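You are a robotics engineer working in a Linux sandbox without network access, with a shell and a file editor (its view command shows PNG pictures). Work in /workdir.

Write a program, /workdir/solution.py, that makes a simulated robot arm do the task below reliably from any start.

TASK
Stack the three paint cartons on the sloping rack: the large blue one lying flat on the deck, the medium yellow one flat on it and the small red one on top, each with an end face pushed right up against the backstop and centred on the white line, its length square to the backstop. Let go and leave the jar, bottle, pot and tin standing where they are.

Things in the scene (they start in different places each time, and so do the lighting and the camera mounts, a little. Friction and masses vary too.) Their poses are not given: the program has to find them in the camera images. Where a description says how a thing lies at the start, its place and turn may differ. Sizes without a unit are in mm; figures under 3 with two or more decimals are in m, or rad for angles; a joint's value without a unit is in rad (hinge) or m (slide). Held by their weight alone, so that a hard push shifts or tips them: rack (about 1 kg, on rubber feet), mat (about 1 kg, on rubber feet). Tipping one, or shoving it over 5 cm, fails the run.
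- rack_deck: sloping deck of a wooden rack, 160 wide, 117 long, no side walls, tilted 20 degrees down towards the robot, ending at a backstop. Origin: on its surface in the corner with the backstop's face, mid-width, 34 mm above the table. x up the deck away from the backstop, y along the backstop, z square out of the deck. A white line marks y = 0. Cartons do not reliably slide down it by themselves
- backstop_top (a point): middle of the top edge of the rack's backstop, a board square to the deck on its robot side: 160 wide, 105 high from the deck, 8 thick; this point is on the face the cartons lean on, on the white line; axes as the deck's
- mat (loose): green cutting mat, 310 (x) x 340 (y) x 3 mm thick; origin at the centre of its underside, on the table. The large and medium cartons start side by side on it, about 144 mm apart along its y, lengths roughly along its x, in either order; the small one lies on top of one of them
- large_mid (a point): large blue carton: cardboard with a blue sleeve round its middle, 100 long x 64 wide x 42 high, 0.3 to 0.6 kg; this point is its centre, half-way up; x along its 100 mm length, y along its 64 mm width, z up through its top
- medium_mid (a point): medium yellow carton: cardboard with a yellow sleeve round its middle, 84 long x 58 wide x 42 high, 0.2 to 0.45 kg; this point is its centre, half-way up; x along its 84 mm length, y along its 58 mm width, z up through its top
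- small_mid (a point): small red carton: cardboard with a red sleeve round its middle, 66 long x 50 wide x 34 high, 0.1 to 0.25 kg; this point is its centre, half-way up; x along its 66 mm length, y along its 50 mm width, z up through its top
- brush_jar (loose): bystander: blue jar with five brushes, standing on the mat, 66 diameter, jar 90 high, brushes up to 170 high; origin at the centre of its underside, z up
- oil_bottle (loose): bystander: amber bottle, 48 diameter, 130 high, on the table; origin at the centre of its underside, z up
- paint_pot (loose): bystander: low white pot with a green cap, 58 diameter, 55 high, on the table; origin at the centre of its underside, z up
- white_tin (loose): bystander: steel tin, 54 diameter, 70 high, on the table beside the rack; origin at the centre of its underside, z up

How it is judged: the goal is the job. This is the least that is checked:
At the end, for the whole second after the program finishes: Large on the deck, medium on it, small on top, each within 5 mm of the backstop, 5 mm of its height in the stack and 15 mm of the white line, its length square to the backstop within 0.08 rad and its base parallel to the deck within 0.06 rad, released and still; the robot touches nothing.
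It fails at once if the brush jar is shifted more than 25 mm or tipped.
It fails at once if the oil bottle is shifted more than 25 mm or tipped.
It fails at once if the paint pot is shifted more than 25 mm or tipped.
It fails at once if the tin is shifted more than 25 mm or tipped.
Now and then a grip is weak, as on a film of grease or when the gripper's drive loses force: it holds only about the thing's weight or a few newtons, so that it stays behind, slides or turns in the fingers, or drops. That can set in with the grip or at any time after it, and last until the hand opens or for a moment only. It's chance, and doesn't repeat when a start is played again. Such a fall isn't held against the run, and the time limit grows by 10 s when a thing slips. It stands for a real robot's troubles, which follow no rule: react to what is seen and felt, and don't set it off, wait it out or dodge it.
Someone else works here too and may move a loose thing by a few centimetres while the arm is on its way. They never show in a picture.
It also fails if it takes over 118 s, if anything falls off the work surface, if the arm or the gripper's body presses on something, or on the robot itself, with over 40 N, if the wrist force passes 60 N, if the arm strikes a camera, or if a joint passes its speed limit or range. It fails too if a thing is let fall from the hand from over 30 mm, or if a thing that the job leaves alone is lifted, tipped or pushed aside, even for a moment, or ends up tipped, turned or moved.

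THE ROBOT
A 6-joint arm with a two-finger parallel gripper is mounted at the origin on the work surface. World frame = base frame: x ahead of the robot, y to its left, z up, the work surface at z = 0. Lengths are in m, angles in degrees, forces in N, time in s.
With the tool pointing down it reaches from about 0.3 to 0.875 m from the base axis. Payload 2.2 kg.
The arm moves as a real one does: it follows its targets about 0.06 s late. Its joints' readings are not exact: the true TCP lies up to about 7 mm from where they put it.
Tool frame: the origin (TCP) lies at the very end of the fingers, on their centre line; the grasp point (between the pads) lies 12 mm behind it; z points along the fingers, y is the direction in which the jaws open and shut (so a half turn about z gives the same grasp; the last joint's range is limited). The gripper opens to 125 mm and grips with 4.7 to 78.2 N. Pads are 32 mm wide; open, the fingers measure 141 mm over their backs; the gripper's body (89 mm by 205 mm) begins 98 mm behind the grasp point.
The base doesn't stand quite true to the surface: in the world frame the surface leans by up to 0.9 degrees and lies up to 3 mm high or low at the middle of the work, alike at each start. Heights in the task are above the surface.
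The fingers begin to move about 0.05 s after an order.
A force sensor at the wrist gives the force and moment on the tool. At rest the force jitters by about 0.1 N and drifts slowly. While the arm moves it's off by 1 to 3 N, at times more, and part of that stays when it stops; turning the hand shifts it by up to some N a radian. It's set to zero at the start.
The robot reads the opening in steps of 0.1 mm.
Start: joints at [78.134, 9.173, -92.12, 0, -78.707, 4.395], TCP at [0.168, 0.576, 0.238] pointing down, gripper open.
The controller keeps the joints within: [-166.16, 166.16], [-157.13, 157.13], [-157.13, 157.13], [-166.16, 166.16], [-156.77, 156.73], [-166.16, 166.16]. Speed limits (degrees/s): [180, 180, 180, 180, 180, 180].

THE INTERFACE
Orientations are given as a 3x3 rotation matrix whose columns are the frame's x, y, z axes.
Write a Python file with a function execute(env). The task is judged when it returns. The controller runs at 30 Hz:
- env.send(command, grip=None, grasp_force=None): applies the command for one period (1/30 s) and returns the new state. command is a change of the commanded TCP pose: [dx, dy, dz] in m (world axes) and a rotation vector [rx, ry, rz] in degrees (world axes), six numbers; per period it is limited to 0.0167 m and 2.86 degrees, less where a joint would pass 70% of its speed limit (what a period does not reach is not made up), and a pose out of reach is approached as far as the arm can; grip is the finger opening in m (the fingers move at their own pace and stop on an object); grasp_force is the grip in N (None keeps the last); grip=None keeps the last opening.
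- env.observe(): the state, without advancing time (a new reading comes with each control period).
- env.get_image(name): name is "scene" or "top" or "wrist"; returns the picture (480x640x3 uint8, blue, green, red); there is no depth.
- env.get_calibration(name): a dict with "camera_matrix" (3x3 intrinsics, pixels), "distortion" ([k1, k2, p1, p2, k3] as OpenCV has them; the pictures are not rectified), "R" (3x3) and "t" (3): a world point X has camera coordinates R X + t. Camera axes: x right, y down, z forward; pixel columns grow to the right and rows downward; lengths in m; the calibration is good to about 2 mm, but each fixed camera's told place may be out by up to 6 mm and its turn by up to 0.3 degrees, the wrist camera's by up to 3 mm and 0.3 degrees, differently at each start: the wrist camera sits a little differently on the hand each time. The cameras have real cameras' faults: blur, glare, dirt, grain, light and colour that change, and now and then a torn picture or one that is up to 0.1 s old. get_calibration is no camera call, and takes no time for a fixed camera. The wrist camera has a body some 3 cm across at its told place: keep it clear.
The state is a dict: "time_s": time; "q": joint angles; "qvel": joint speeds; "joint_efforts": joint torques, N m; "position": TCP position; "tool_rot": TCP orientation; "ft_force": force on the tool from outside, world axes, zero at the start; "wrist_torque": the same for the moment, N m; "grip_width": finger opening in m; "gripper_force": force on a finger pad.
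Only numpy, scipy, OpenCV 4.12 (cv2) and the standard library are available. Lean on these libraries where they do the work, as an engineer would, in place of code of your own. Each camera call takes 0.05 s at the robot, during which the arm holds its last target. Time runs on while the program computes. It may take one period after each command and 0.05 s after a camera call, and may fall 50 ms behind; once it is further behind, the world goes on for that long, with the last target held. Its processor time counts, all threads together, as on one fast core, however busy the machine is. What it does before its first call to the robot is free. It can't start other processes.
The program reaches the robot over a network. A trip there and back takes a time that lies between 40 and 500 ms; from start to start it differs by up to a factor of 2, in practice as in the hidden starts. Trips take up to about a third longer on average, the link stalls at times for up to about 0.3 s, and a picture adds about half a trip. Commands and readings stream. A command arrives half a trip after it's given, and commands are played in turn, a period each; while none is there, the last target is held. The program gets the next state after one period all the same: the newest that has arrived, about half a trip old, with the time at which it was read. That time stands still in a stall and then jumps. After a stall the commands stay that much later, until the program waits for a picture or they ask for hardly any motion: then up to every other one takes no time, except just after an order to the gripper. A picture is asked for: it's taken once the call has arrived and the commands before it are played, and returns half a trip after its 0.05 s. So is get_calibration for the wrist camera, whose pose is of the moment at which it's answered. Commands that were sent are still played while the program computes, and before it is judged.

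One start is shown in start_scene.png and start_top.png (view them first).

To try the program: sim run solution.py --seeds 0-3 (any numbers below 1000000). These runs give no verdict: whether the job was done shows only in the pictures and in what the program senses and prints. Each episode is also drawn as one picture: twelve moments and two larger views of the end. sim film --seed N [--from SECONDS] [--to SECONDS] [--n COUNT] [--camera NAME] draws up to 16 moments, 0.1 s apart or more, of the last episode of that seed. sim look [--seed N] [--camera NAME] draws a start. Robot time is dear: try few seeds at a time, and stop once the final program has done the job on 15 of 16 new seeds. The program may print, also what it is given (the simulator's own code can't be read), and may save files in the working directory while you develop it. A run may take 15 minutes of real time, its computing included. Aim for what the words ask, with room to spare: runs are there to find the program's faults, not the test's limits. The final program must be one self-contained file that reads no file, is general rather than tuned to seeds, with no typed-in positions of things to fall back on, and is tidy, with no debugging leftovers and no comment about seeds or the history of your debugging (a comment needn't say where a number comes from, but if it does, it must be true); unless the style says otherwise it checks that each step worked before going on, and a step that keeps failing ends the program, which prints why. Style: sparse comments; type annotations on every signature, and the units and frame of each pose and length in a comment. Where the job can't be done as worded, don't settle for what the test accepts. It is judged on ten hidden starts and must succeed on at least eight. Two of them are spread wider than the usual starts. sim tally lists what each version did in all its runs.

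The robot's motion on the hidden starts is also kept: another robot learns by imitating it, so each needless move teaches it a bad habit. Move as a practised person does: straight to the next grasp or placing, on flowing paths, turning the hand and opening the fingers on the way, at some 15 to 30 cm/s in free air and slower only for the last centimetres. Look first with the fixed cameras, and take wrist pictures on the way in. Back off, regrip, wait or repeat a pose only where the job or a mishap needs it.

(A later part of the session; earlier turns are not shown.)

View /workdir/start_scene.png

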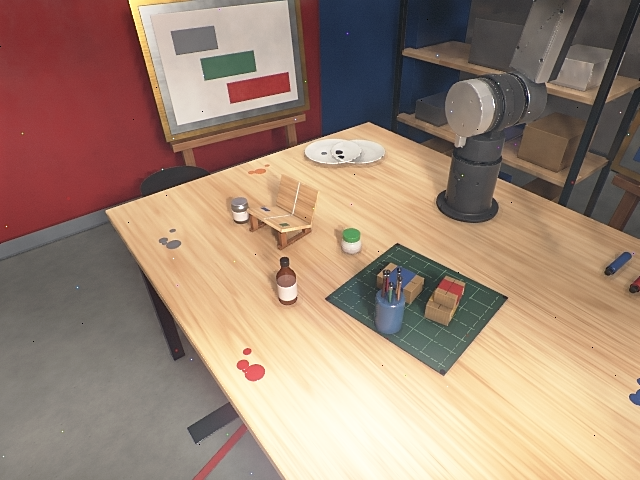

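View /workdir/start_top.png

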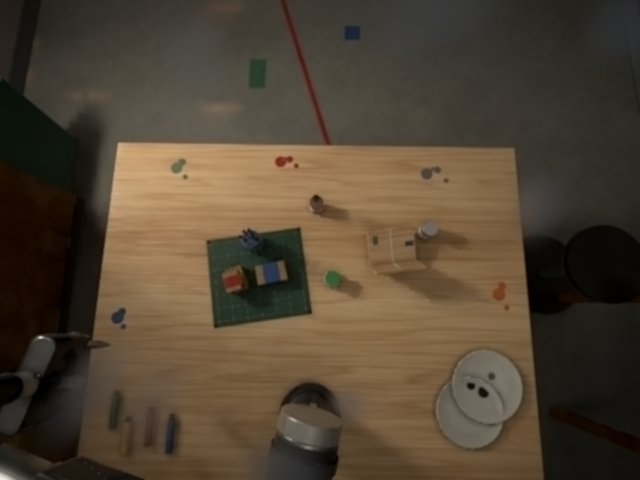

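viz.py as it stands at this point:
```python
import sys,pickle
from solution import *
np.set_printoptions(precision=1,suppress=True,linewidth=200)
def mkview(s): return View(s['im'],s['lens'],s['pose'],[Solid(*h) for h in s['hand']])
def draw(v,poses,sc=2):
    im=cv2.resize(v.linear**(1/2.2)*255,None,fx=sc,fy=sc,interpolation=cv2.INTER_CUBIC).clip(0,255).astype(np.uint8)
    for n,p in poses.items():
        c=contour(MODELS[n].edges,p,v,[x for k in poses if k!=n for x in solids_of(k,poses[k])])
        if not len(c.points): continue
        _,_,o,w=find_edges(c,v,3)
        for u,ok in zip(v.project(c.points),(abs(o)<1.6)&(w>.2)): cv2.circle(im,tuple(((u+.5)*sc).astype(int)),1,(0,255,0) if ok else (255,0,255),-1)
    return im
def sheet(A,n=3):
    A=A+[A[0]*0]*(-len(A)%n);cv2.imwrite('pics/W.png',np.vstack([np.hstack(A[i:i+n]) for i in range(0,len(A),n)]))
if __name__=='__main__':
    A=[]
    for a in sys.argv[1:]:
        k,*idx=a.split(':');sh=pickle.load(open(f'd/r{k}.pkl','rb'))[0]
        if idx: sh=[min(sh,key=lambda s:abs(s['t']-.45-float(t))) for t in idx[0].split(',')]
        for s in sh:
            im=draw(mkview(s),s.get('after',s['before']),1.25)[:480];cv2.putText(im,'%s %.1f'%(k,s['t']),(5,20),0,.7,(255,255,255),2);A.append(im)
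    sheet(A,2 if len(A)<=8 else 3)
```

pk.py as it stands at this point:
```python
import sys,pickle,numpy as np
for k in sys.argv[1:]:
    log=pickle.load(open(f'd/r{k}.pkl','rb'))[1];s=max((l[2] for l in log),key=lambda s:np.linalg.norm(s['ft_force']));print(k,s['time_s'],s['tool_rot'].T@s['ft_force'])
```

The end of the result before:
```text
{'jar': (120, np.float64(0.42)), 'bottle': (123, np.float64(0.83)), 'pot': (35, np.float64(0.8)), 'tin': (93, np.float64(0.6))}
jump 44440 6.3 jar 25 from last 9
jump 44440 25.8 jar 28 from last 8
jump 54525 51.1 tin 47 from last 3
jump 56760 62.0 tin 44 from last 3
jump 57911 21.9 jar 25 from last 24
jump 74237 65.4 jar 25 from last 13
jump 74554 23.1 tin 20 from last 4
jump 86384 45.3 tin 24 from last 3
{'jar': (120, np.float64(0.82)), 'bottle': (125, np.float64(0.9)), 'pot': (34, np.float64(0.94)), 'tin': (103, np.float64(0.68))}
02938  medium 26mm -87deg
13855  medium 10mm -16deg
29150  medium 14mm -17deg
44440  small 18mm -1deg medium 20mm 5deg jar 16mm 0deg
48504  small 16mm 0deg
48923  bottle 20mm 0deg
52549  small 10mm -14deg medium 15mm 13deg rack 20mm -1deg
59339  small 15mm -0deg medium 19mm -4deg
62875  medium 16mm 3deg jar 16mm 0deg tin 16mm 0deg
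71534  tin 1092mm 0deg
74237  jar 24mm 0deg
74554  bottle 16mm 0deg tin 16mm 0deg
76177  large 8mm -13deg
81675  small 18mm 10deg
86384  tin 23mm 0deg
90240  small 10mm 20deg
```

```bash
cd /workdir; cat > j.py <<'E'
from viz import *
A=[]
for k,t in(('57911',21.9),('44440',6.3),('44440',14.2),('74237',4.5)):
    s=min(pickle.load(open(f'd/r{k}.pkl','rb'))[0],key=lambda s:abs(s['t']-t));v=mkview(s);S=Scene(dict(s['after']));S.track_surroundings([v]);A.append(draw(v,S.poses,1.25)[:480]);print(search(MODELS['jar'],[S.poses['jar']],[v],S.blockers('jar'),.003,1)[0][0])
fx=pickle.load(open('d/r71534.pkl','rb'))[2];V=[View(im,c,camera_pose(c),[]) for _,im,c in fx[:2]];P=survey(V);A+=[draw(v,P,1.25)[60:540] for v in V]
sheet(A,2)
E
python3 j.py; sed -n '/^class Scene/,/^# -* the arm/p' solution.py
```

```bash
cd /workdir; sed -n '/^# -* the job/,$p' solution.py; awk 'length>120' solution.py
```

View /workdir/pics/W.png

```text
0.4668369634419443
0.6145269062540706
0.5271443894386643
0.42278384802191127
class Scene:
    """The world poses of all the things, kept up to date from pictures."""

    def __init__(self, poses: dict[str, Array]) -> None:
        self.poses = poses
        self.table = 0.0  # world height (m) of the table by the cartons
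        self.berth = BERTH
        self.rack_measured = False  # by the wrist camera
        self.lost: set[str] = set()
        self.fallen: set[str] = set()  # these may not be the right way up
        self.last_upright = {name: poses[name] for name in CARTONS}

    def lose(self, *names: str) -> None:
        """Note that cartons may now lie anywhere and anyhow."""
        self.lost.update(names)
        self.fallen.update(names)

    def blockers(self, name: str) -> list[Solid]:
        """What may hide a thing from a camera."""
        return [solid for other, pose in self.poses.items() if other != name and other not in self.lost
                for solid in solids_of(other, pose)]

    def obstacles(self, *ignored: str) -> list[Solid]:
        """What the hand must keep clear of, with an extra berth round the bystanders."""
        solids = [box(np.eye(4), (-2, -2, -1), (2, 2, self.table - 0.005))]
        for name in self.poses.keys() - self.lost - set(ignored):
            berth = self.berth if name in BYSTANDERS else 0.0
            solids += [Solid(pose, half + berth, radius + berth)
                       for pose, half, radius in solids_of(name, self.poses[name])]
        return solids

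    def seat_error(self, name: str) -> Array:
        """A carton's offset from its seat: x, y, z (m, rack frame), then yaw and tilt (rad)."""
        error = np.linalg.inv(self.poses["rack"] @ seat(name)) @ self.poses[name]
        return np.r_[error[:3, 3], np.arcsin(error[1, 0].clip(-1, 1)), np.arccos(error[2, 2].clip(-1, 1))]

    def stacked(self) -> list[str]:
        """The cartons that are properly in the stack, from the bottom up."""
        limits = (0.0038, 0.011, 0.010, 0.06, 0.06)
        return list(takewhile(lambda name: name not in self.lost and (np.abs(self.seat_error(name)) < limits).all(),
                              CARTONS))

    def on_rack(self, name: str) -> bool:
        x, y, _ = transform(np.linalg.inv(self.poses["rack"]), self.poses[name][:3, 3])
        return -0.02 < x < DECK_LENGTH + 0.02 and abs(y) < DECK_HALF_WIDTH + 0.01

    def covers(self, upper: str, lower: str) -> bool:
        sunk = Solid(self.poses[upper], CARTONS[upper] / 2).skin() - 0.015 * Z
        return (self.poses[upper][2, 3] > self.poses[lower][2, 3] + 0.005
                and Solid(self.poses[lower], CARTONS[lower] / 2).distance(sunk).min() < -0.003)

    def next_carton(self) -> str | None:
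        """The next carton for the stack, or the one that is in its way."""
        waiting = list(CARTONS)[len(self.stacked()):]
        if not waiting:
            return None
        name = next((other for other in waiting[1:] if self.on_rack(other)), waiting[0])
        for other in sorted(waiting, key=lambda other: self.poses[other][2, 3]):
            if self.covers(other, name):
                name = other
        return name

    def in_view(self, name: str, view: View) -> float:
        """The share of a thing's outline that a view should show."""
        return contour(MODELS[name].edges, self.poses[name], view, self.blockers(name)).share

    def match(self, name: str, view: View, stages: Iterable[tuple[list[Array], int, Array]],
              possible: Callable[[Array], bool], credit: float = 0.0) -> Array | None:
        """A thing's world pose from ever wider stages of (guesses, search steps, spread), or None.

        credit is added to the first stage's support, where touch has already spoken for it.
        """
        model, blockers = MODELS[name], self.blockers(name)
        best, found = PLAUSIBLE, None
        for guesses, steps, doubt in stages:
            lead = 0.0 if found is None else 0.08  # a wilder explanation must be clearly better
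            for _, guess in search(model, guesses, [view], blockers, 0.003, steps)[:min(1 + len(guesses) // 8, 10)]:
                quality, pose = fit(model, guess, view, blockers, doubt)
                if quality + credit > best + lead and possible(pose):
                    best, found, lead = quality + credit, pose, 0.0
            if best - credit > (SURE if steps else CERTAIN):
                break
            credit = 0.0
        return found

    def can_rest(self, name: str, pose: Array) -> bool:
        """Whether a carton at this world pose lies flat on the table or has something to lean on."""
        underside = pose[2, 3] - half_height(name, pose) - self.table
        skin = Solid(pose, CARTONS[name] / 2).skin()
        if any(solid.distance(pose[:3, 3]) < 0.005 for solid in solids_of("rack", self.poses["rack"])):
            return False
        if abs(underside) < 0.02 and np.abs(pose[2, :3]).max() > np.cos(5 * DEG):
            return True
        return underside > -0.012 and min(solid.distance(skin).min() for solid in self.blockers(name)) < 0.014

    def track_rack(self, view: View, thorough: bool) -> bool:
        """Find the rack near where it was or (if thorough) further off."""
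        old = self.poses["rack"]
        doubt = spread(8, 1.2 if self.rack_measured else 6, 0.15, 4)
        stages = [(spun(old, -3, 4, 3), 5, doubt), (spun(old, -21, 22, 3), 20, doubt)]
        pose = self.match("rack", view, stages[:1 + thorough],
                          lambda pose: abs(pose[2, 3] - DECK_ORIGIN_HEIGHT) < 0.025)
        if pose is None:
            return False
        self.move_rack(pose)
        self.rack_measured |= thorough
        return True

    def move_rack(self, pose: Array) -> None:
        """Give the rack a new world pose; the stack goes with it."""
        for name in self.stacked():
            self.poses[name] = pose @ np.linalg.inv(self.poses["rack"]) @ self.poses[name]
        self.poses["rack"] = pose

    def track_carton(self, name: str, view: View, thorough: bool) -> bool:
        """Find a carton near where it was, else shifted, else (if thorough) lying anyhow."""
        def stages() -> Iterator[tuple[list[Array], int, Array]]:
            last = self.poses[name]
            if name in self.fallen and not self.on_rack(name):
                flat = levelled(last)
                flat[2, 3] = self.table + self.padding(flat[:3, 3]) + half_height(name, flat)
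                yield twirled(flat, range(-30, 31, 10)), 20, resting_spread(flat, 1.0)
            doubt = resting_spread(last, 10.0 if name in self.fallen else 0.2)
            yield [last], 0, doubt
            yield twirled(last, (-6, 0, 6)), 6, doubt
            yield twirled(last, range(-90, 90, 10)), 20, doubt
            if not thorough:
                return
            rests = [rest for _, rest in (RESTS[0], RESTS[1], RESTS[3])]
            for rest in rests:
                places = spots(MODELS[name], [view], self.table + half_height(name, rest))[:3]
                yield ([make_pose(place) @ attitude for place in places for attitude in spun(rest, -90, 90, 10)],
                       7, resting_spread(rest, 1.0))
            yield [self.poses["rack"] @ make_pose((0.01, side, 0)) @ attitude for side in (-0.04, 0.04)
                   for attitude in twirled(seat(name), range(-90, 90, 10))], 14, spread(8, 8, 5, 8)
            leaning = [make_pose(rotvec=lean * DEG * axis) @ rest
                       for rest in rests for axis in (X, Y) for lean in (-30, -10, 10, 30)]
            yield [make_pose(place) @ attitude for height in (0.04, 0.08, 0.12)
                   for place in spots(MODELS[name], [view], height)[:2] for lean in leaning
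                   for attitude in spun(lean, -90, 90, 15)], 5, spread(12, 20, 15, 15)

        def possible(pose: Array) -> bool:
            outline = contour(MODELS[name].edges, pose, view, self.blockers(name))
            return self.can_rest(name, pose) and outline.share > 0.4

        pose = self.match(name, view, stages(), possible, 0.14 * (name in self.stacked()))
        if pose is None:
            return False
        if name in self.lost and separation(pose, self.last_upright[name])[0] < 0.025 and pose[2, 2] > 0.99:
            self.fallen.discard(name)  # it only stayed behind
        if name not in self.fallen:
            self.last_upright[name] = pose
        self.poses[name] = self.right_way_up(name, pose, view)
        self.lost.discard(name)
        underside = pose[2, 3] - half_height(name, pose) - self.padding(pose[:3, 3])
        underside -= sum(CARTONS[other][2] for other in CARTONS if self.covers(name, other))
        if abs(underside) < 0.014:
            self.table = underside
        return True

    def track_held(self, name: str, view: View, jaws: Array) -> bool:
        """Find the carton in the hand, where it can only have slid, or swung about the jaws' axis (world)."""
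        expected = self.poses[name]
        axis = jaws @ expected[:3, :3]
        swung = [make_pose(-sag * Z) @ expected @ make_pose(rotvec=pitch * DEG * axis)
                 for pitch in range(-84, 85, 12) for sag in (0.0, 0.012, 0.024)]
        swing = np.r_[0, 0, 0, DEG * np.abs(axis)]
        firm, loose = spread(4, 4, 0.2, 0.4) + 0.4 * swing, spread(6, 10, 0.5, 0.5) + 10 * swing
        pose = self.match(name, view, [([expected], 0, firm), ([expected], 2, firm + 3 * swing), (swung, 8, loose)],
                          lambda pose: abs((pose[:3, 3] - expected[:3, 3]) @ jaws) < 0.006, 0.06)
        if pose is not None:
            self.poses[name] = self.right_way_up(name, pose, view)
        return pose is not None

    def right_way_up(self, name: str, pose: Array, view: View) -> Array:
        """The pose, turned over if the carton has had a fall and its seam says so."""
        if name not in self.fallen:
            return pose
        edges, blockers, over = seam(CARTONS[name]), self.blockers(name), pose @ RESTS[-1][1]
        for this, other in ((pose, over), (over, pose)):
            facing = unit(view.eye - transform(this, edges[0, POINT] * Z)) @ this[:3, 2]
            outline = contour(edges, this, view, blockers)
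            if facing > 0.25 and outline.share > 0.5:
                return this if shows_line(outline, view) else other
        return pose

    def track_surroundings(self, views: Sequence[View]) -> None:
        """Follow the bystanders and the mat; a long way only on clear evidence that someone has moved them."""
        for name in (*BYSTANDERS, "mat"):
            model, blockers, last = MODELS[name], self.blockers(name), self.poses[name]
            showing = [view for view in views if self.in_view(name, view) > 0.25]
            if not showing:
                continue
            needed = 0.3
            for steps in (2, 15):
                rough = search(model, [last], showing, blockers, 0.004, steps)[0][1]
                score, pose = search(model, [rough], showing, blockers, 0.003, 1)[0]
                share = max(contour(model.edges, pose, view, blockers).share for view in showing)
                centre = transform(pose, 0.03 * Z)
                vacant = name == "mat" or all(solid.distance(centre) > 0.022 for solid in blockers)
                same_ground = name == "jar" or self.padding(centre) == self.padding(last[:3, 3])
                if score > needed and share > 0.4 and vacant and same_ground:
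                    self.poses[name] = pose
                needed = max(needed, 1.4 * score)

    def padding(self, point: Array) -> float:
        """Thickness (m) of what covers the table under a world point."""
        return float(MAT_SIZE[2] * (outside_mat(self.poses["mat"], point) < 0))


# ---------------------------------------------------------------- the arm
```

```text
# ---------------------------------------------------------------- the job

RELEASE_GAP = 0.024  # m by which the fingers open to let go
MAX_MISHAPS, MAX_PICKS = 10, 8  # in all; for one carton


class Job:
    """Looks, picks and places until the stack stands."""

    def __init__(self, env: Any) -> None:
        self.arm = Arm(env)
        self.scene = self.first_look()
        self.held: str | None = None
        self.grip = np.eye(4)  # tool pose in the held carton's frame
        self.leave = np.zeros(3)  # m, world: the way out from where the hand is
        self.just_seen: set[str] = set()
        self.from_rack = False
        self.picks = dict.fromkeys(CARTONS, 0)

    def first_look(self) -> Scene:
        for _ in range(3):
            try:
                return Scene(survey(self.arm.fixed_views()))
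            except Mishap as mishap:
                print(f"Looking again: {mishap}.")
        raise GiveUp("the fixed cameras do not show the whole scene")

    def run(self) -> None:
        mishaps = 0
        while True:
            try:
                if self.arm.dropped:
                    self.note_drop()
                elif self.held:
                    self.deliver(self.held)
                elif self.scene.lost:
                    self.seek(min(self.scene.lost))
                elif name := self.scene.next_carton():
                    self.pick(name)
                else:
                    return
            except Mishap as mishap:
                mishaps += 1
                print(f"At {self.arm.state['time_s']:.1f} s {mishap}.")
                if mishaps >= MAX_MISHAPS:
                    raise GiveUp(f"too many steps failed, the last because {mishap}") from mishap

    def hull(self, opening: float) -> Array:
        """Points (m, tool frame) on the hand at an opening (m), and on what it holds."""
        if not self.held:
            return self.arm.hull(opening)
        return np.vstack([self.arm.hull(opening), Solid(np.linalg.inv(self.grip), CARTONS[self.held] / 2).skin()])

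    def path_to(self, arrival: Sequence[Array], speeds: Sequence[float] = (), opening: float | None = None) -> Array:
        """A clear path from here through the arrival poses (world) at speeds (m/s), also for a new opening (m)."""
        hull = self.hull(self.arm.held_width or self.arm.opening)
        if opening:
            hull = np.vstack([hull, *(finger.skin() for finger in hand_solids(np.eye(4), opening)[:2])])
        path = route(self.arm.target, self.leave, arrival, speeds, hull, self.scene.obstacles(self.held))
        self.leave, self.just_seen = np.zeros(3), set()
        return path

    def look(self, wanted: str | None = None) -> bool:
        """Update the scene from a wrist picture, retaken if it is spoilt; whether it shows the wanted thing."""
        scene = self.scene
        for attempt in range(3):
            view, self.just_seen, missing = self.arm.wrist_view(), set(), set()
            if self.arm.dropped:
                raise Mishap("the carton slipped out of the fingers")
            if self.held:
                scene.poses[self.held] = self.arm.pose @ np.linalg.inv(self.grip)
                if scene.track_held(self.held, view, self.arm.pose[:3, 1]):
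                    self.grip = np.linalg.inv(scene.poses[self.held]) @ self.arm.pose
                    self.just_seen.add(self.held)
            at_rack = wanted == "rack" or wanted in CARTONS and scene.on_rack(wanted)
            if (at_rack or scene.in_view("rack", view) > 0.4) and scene.track_rack(view, at_rack):
                self.just_seen.add("rack")
            buried = scene.stacked()[:-1] if at_rack and "rack" in self.just_seen else scene.stacked()
            for name in sorted(CARTONS.keys() - {self.held}, key=lambda name: -scene.poses[name][2, 3]):
                share = 0.0 if name in buried else scene.in_view(name, view)
                if name == wanted or share > 0.5:
                    if scene.track_carton(name, view, name == wanted and (attempt > 0 or name in scene.lost)):
                        self.just_seen.add(name)
                    elif share > 0.75 and name in scene.stacked():
                        missing.add(name)
            scene.track_surroundings([view])
            found = wanted is None or wanted in self.just_seen
            if found and not missing or wanted in scene.lost:
                break
        scene.lose(*missing)
        return found

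    def seating(self, name: str, grip: Array, clearance: float = 0.001) -> Array | None:
        """The tool pose (world) that seats a carton held with this grip, if the hand keeps a clearance (m)."""
        if abs(grip[1, 1]) < 0.95 or tilt(grip) > 25 * DEG:
            return None
        rack, hull = self.scene.poses["rack"], self.arm.hull(CARTONS[name][1] + RELEASE_GAP)
        for flip in (np.eye(4), HALF_TURN):
            hand = rack @ seat(name) @ flip @ grip
            if hand[:3, 0] @ rack[:3, 0] > 0 and access(hand, hull, solids_of("rack", rack)) > clearance:
                return hand if tilt(grip) < 5 * DEG or reachable(hand) else None
        return None

    def choose_grasp(self, name: str, reluctance: float) -> Grasp:
        """The handiest grasp with room for the hand, or else the roomiest; reluctance is the cost of a rad of yaw."""
        carton, obstacles = self.scene.poses[name], self.scene.obstacles(name)
        now, then = to_coordinates(self.arm.target)[5], heading(self.scene.poses["rack"])
        options = []
        for cost, tool, width in grasps(name):
            hand = carton @ tool
            if tilt(hand) < MAX_TILT:
                yaw = to_coordinates(hand)[5]
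                if cost < REGRASP_COST and self.seating(name, tool, 0.0045) is None:
                    cost += REGRASP_COST
                cost += tilt(hand) ** 2 + reluctance * abs(yaw - now) + 0.2 * abs(yaw - then)
                options.append((cost, tool, width))
        best, chosen = -np.inf, None
        for cost, tool, width in sorted(options, key=lambda option: option[0]):
            if NEAR_CLEARANCE - 0.002 * cost <= best:
                break
            if not reachable(carton @ tool):
                continue
            for slack in (0.040, 0.028, 0.018):
                opening = min(width + slack, MAX_OPENING)
                room = min(access(carton @ tool, self.arm.hull(opening), obstacles), NEAR_CLEARANCE)
                if room > 0 and room - 0.002 * cost > best:
                    best, chosen = room - 0.002 * cost, Grasp(tool, width, opening)
        if chosen is None:
            self.scene.lost.add(name)
            self.scene.berth /= 2
            raise Mishap(f"there is no room to grasp the {name} carton")
        return chosen

    def pick(self, name: str) -> None:
        scene, arm = self.scene, self.arm
        grasp = self.choose_grasp(name, 0.1)
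        hover = backed(scene.poses[name] @ grasp.tool, HOVER)
        distance, angle = separation(hover, arm.target)
        if name not in self.just_seen or distance > 0.08 or angle > 25 * DEG:
            arm.move(self.path_to([hover], opening=grasp.opening), grasp.opening)
            if not self.look(name):
                scene.lost.add(name)
                raise Mishap(f"the {name} carton is not where it was")
            if scene.next_carton() != name:
                return
            grasp = self.choose_grasp(name, 0.6)
        self.picks[name] += 1
        if self.picks[name] > MAX_PICKS:
            raise GiveUp(f"the {name} carton is still not stacked after {MAX_PICKS} grasps")
        hand = scene.poses[name] @ grasp.tool
        arm.opening = grasp.opening
        clear = np.abs(grasp.tool[:3, 2]) @ CARTONS[name] / 2 + 0.022  # m back, with the fingertips off the carton
        arrived = arm.follow(self.path_to([backed(hand, clear), hand], [0.08]), limit=8.0)
        self.leave = -clear * hand[:3, 2]
        if not arrived:
            raise Mishap(f"the fingers met something on the way to the {name} carton")
        if not arm.close(grasp.width):
            arm.open(grasp.opening)
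            raise Mishap(f"the fingers did not close on the {name} carton")
        self.held, self.grip, self.leave = name, grasp.tool, 0.03 * Z
        self.from_rack = scene.on_rack(name)
        if self.from_rack:
            self.leave = scene.poses["rack"][:3, :3] @ (0.008, 0, 0.025)

    def deliver(self, name: str) -> None:
        """Take the held carton to the stack if it can go there now, else set it down out of the way."""
        if self.can_stack(name):
            self.arm.move(self.path_to([self.rack_viewpoint(name)]))
            if not self.look("rack"):
                self.recheck_rack()
            if self.can_stack(name):
                self.stack(name)
                return
        self.park(name)

    def recheck_rack(self) -> None:
        """The wrist camera missed the rack: have the fixed cameras say whether it is somewhere else."""
        scene = self.scene
        for score, pose in rack_candidates(self.arm.fixed_views(), scene.poses["mat"])[:1]:
            distance = separation(pose, scene.poses["rack"])[0]
            if distance > 0.02 and score > (0.2 if distance < 0.1 else 0.33):
                scene.move_rack(pose)
                scene.rack_measured = False
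                raise Mishap("the rack is not where it was")

    def can_stack(self, name: str) -> bool:
        scene, level = self.scene, list(CARTONS).index(name)
        return (len(scene.stacked()) >= level and self.seating(name, self.grip) is not None
                and not any(scene.on_rack(other) for other in list(CARTONS)[level + 1:]))

    def rack_viewpoint(self, name: str) -> Array:
        """A tool pose (world) on the way in from which the camera sees the rack past the held carton."""
        rack, hand = self.scene.poses["rack"], self.seating(name, self.grip)
        side = transform(np.linalg.inv(rack), self.arm.target[:3, 3])[1]
        side = 0.0 if self.from_rack and self.scene.rack_measured else np.copysign(0.125, side)
        hull, obstacles = self.hull(CARTONS[name][1]), self.scene.obstacles(name)
        for height in np.arange(0.035, 0.2, 0.015):
            viewpoint = make_pose(rack[:3, :3] @ (0.02, side, 0.0) + height * Z) @ hand
            if gaps(viewpoint[None], hull, obstacles).min() > 0.02:
                break
        return viewpoint

    def stack(self, name: str) -> None:
        """Bring the carton just short of its seat, feel for the backstop, feel for the stack, and let go."""
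        scene, arm = self.scene, self.arm
        hand, axes = self.seating(name, self.grip), scene.poses["rack"][:3, :3]
        measured = {name, "rack"} <= self.just_seen
        offsets = np.array([(0.020, 0, 0.024), (0.012, 0, 0.015), (0.005, 0, 0.0065)])  # m, rack frame
        if not measured:
            offsets += (0.008, 0, 0.006)
        short, way_in = offsets[-1], [make_pose(axes @ offset) @ hand for offset in offsets]
        smooth = arm.follow(self.path_to(way_in, [0.06, 0.035]), limit=7.0)
        self.leave = axes @ (0.01, 0, 0.03)
        if separation(arm.target, way_in[-1])[0] > 0.017:
            raise Mishap(f"the {name} carton met something over the rack")
        hanging = arm.force
        for _ in range(3):
            inwards = arm.touch(-axes[:, 0], 0.014 if measured else 0.028, 1.5)
            if (arm.force - hanging) @ axes[:, 2] < 2.5:
                break
            smooth = False  # what it felt was the underside dragging
            arm.follow(glide([arm.target, make_pose(axes @ (0.003, 0, 0.006)) @ arm.target], [0.035]), limit=np.inf)
            arm.hold(6)
        downwards = arm.touch(-axes[:, 2], 0.030, 2.0, wall=-axes[:, 0])
        self.let_go(name)
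        as_planned = smooth and measured and all(travel is not None and abs(travel - planned) < 0.005
                                                 for travel, planned in ((inwards, short[0]), (downwards, short[2])))
        if inwards is not None and not scene.rack_measured:
            scene.move_rack(make_pose((short[0] - inwards) * axes[:, 0]) @ scene.poses["rack"])
        scene.poses[name] = scene.poses["rack"] @ seat(name)
        scene.fallen.discard(name)
        scene.berth = BERTH
        if not as_planned or scene.next_carton() is None:
            self.inspect(name)

    def inspect(self, name: str) -> None:
        """Draw back from the stack and see how its top carton lies."""
        self.arm.move(self.path_to([backed(make_pose(self.leave) @ self.arm.target, 0.03)]))
        if not self.look(name):
            self.scene.lose(name)
        if name not in self.scene.stacked():
            raise Mishap(f"the {name} carton does not lie as it should")

    def let_go(self, name: str) -> None:
        self.scene.poses[name] = self.arm.target @ np.linalg.inv(self.grip)
        self.arm.open(self.arm.held_width + RELEASE_GAP)
        self.held = None
        self.leave = -(np.abs(self.grip[:3, 2]) @ CARTONS[name] / 2 + 0.03) * self.arm.target[:3, 2]

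    def parking(self, name: str) -> Array:
        """The tool pose (world) that sets the held carton down nearby, as upright as the grip allows."""
        scene, here = self.scene, (self.arm.target @ np.linalg.inv(self.grip))[:3, 3]
        rack, half = scene.poses["rack"], CARTONS[name] / 2
        obstacles = scene.obstacles(name)
        reserved = [Solid(pose, size + 0.02, radius + 0.02) for pose, size, radius in scene.blockers(name)]
        reserved.append(box(rack, (-0.1, -0.18, -0.1), (0.16, 0.18, 0.1)))
        reserved += [Solid(scene.poses[other], np.array([0.028, CARTONS[other][1] / 2 + 0.04, 0.1]))
                     for other in CARTONS if other != name]  # room for the fingers
        line = np.arange(-30, 31) * 0.01
        places = np.stack(np.meshgrid(line, line, [0.0]), axis=-1).reshape(-1, 3) + (*here[:2], 0.03)
        reach = np.linalg.norm(places[:, :2], axis=1)
        places = places[(reach > 0.35) & (reach < 0.72) & (places[:, 0] > 0.28)]
        places = places[np.argsort(apart(places, here) + 0.3 * apart(places, rack[:3, 3]))]

        now, options = to_coordinates(self.arm.target)[5], []
        for turns, rest in RESTS:
            for attitude in spun(turned(rest, now), 0, 360, 15):
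                hand = make_pose(here) @ attitude @ self.grip
                if tilt(hand) < MAX_TILT:
                    askew = abs(attitude[:3, 0] @ rack[:3, 1])
                    options.append((3 * turns + 0.3 * abs(to_coordinates(hand)[5] - now) + 0.4 * askew ** 2, attitude))
        hull = self.arm.hull(min(self.arm.held_width + 0.04, MAX_OPENING))
        for _, attitude in sorted(options, key=lambda option: option[0]):
            footprint = places[:, None] + np.unique((Solid(attitude, half).skin(0.05) * (1, 1, 0)).round(4), axis=0)
            off_mat = outside_mat(scene.poses["mat"], footprint)
            level = (off_mat.min(axis=1) > 0.008) | (off_mat.max(axis=1) < 0.0)
            free = np.all([solid.distance(footprint).min(axis=1) > 0 for solid in reserved], axis=0)
            for place in places[level & free][:400:4]:
                hand = self.set_down(name, attitude, place)
                regrasp = make_pose((*place[:2], hand[2, 3]), heading(attitude) * Z) @ HAND_DOWN
                if reachable(hand) and all(access(pose, hull, obstacles) > 0.008 for pose in (hand, regrasp)):
                    return hand
        raise Mishap(f"there is no room to set the {name} carton down")

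    def set_down(self, name: str, attitude: Array, place: Array) -> Array:
        """The tool pose (world) with the held carton resting in an attitude at a place (m, world) on the table."""
        height = self.scene.table + self.scene.padding(place) + half_height(name, attitude)
        return make_pose((*place[:2], height)) @ attitude @ self.grip

    def park(self, name: str) -> None:
        arm, planned = self.arm, self.grip
        hand = self.parking(name)
        arm.move(self.path_to([make_pose(0.03 * Z) @ hand]))
        self.look()
        if separation(planned, self.grip)[1] > 25 * DEG:
            hand = self.parking(name)
        else:
            hand = hand @ np.linalg.inv(planned) @ self.grip
        arm.follow(self.path_to([make_pose(height * Z) @ hand for height in (0.024, 0.015, 0.006)], [0.06, 0.035]),
                   limit=7.0)
        self.leave = 0.03 * Z
        if arm.touch(-Z, 0.045, 2.0) is None:
            print(f"The {name} carton came down without being felt.")
        self.let_go(name)

    def note_drop(self) -> None:
        self.scene.lose(self.held)
        self.held = None
        self.arm.open(MAX_OPENING)

    def seek(self, name: str) -> None:
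        """Find a lost carton: under the hand if possible, else where the fixed cameras suggest."""
        scene, arm = self.scene, self.arm
        if self.leave.any():
            arm.move(self.path_to([backed(make_pose(self.leave) @ arm.target, 0.04)]))
        if self.look(name):
            return
        views, model, found = arm.fixed_views(), MODELS[name], []
        scene.track_surroundings(views)
        attitudes = [attitude for index in (0, 1, 3) for attitude in spun(RESTS[index][1], -90, 90, 20)]
        for height in (0.025, 0.09):
            found += candidates(model, views, attitudes, spots(model, views, height)[:6], scene.blockers(name))
        visited: list[Array] = []
        for _, pose in sorted(found, key=lambda entry: -entry[0]):
            place = pose[:3, 3]
            above = make_pose((*place[:2], 0.19), np.arctan2(place[1], place[0]) * Z) @ HAND_DOWN
            if len(visited) < 2 and reachable(above) and all(apart(place, other) > 0.08 for other in visited):
                visited.append(place)
                scene.poses[name] = pose
                arm.move(self.path_to([above]), MAX_OPENING)
                if self.look(name):
                    return
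        raise Mishap(f"the {name} carton is nowhere to be seen")


def execute(env: Any) -> None:
    cv2.setNumThreads(1)
    try:
        Job(env).run()
        print("The three cartons are stacked.")
    except GiveUp as reason:
        print(f"Stopped: {reason}.")
```

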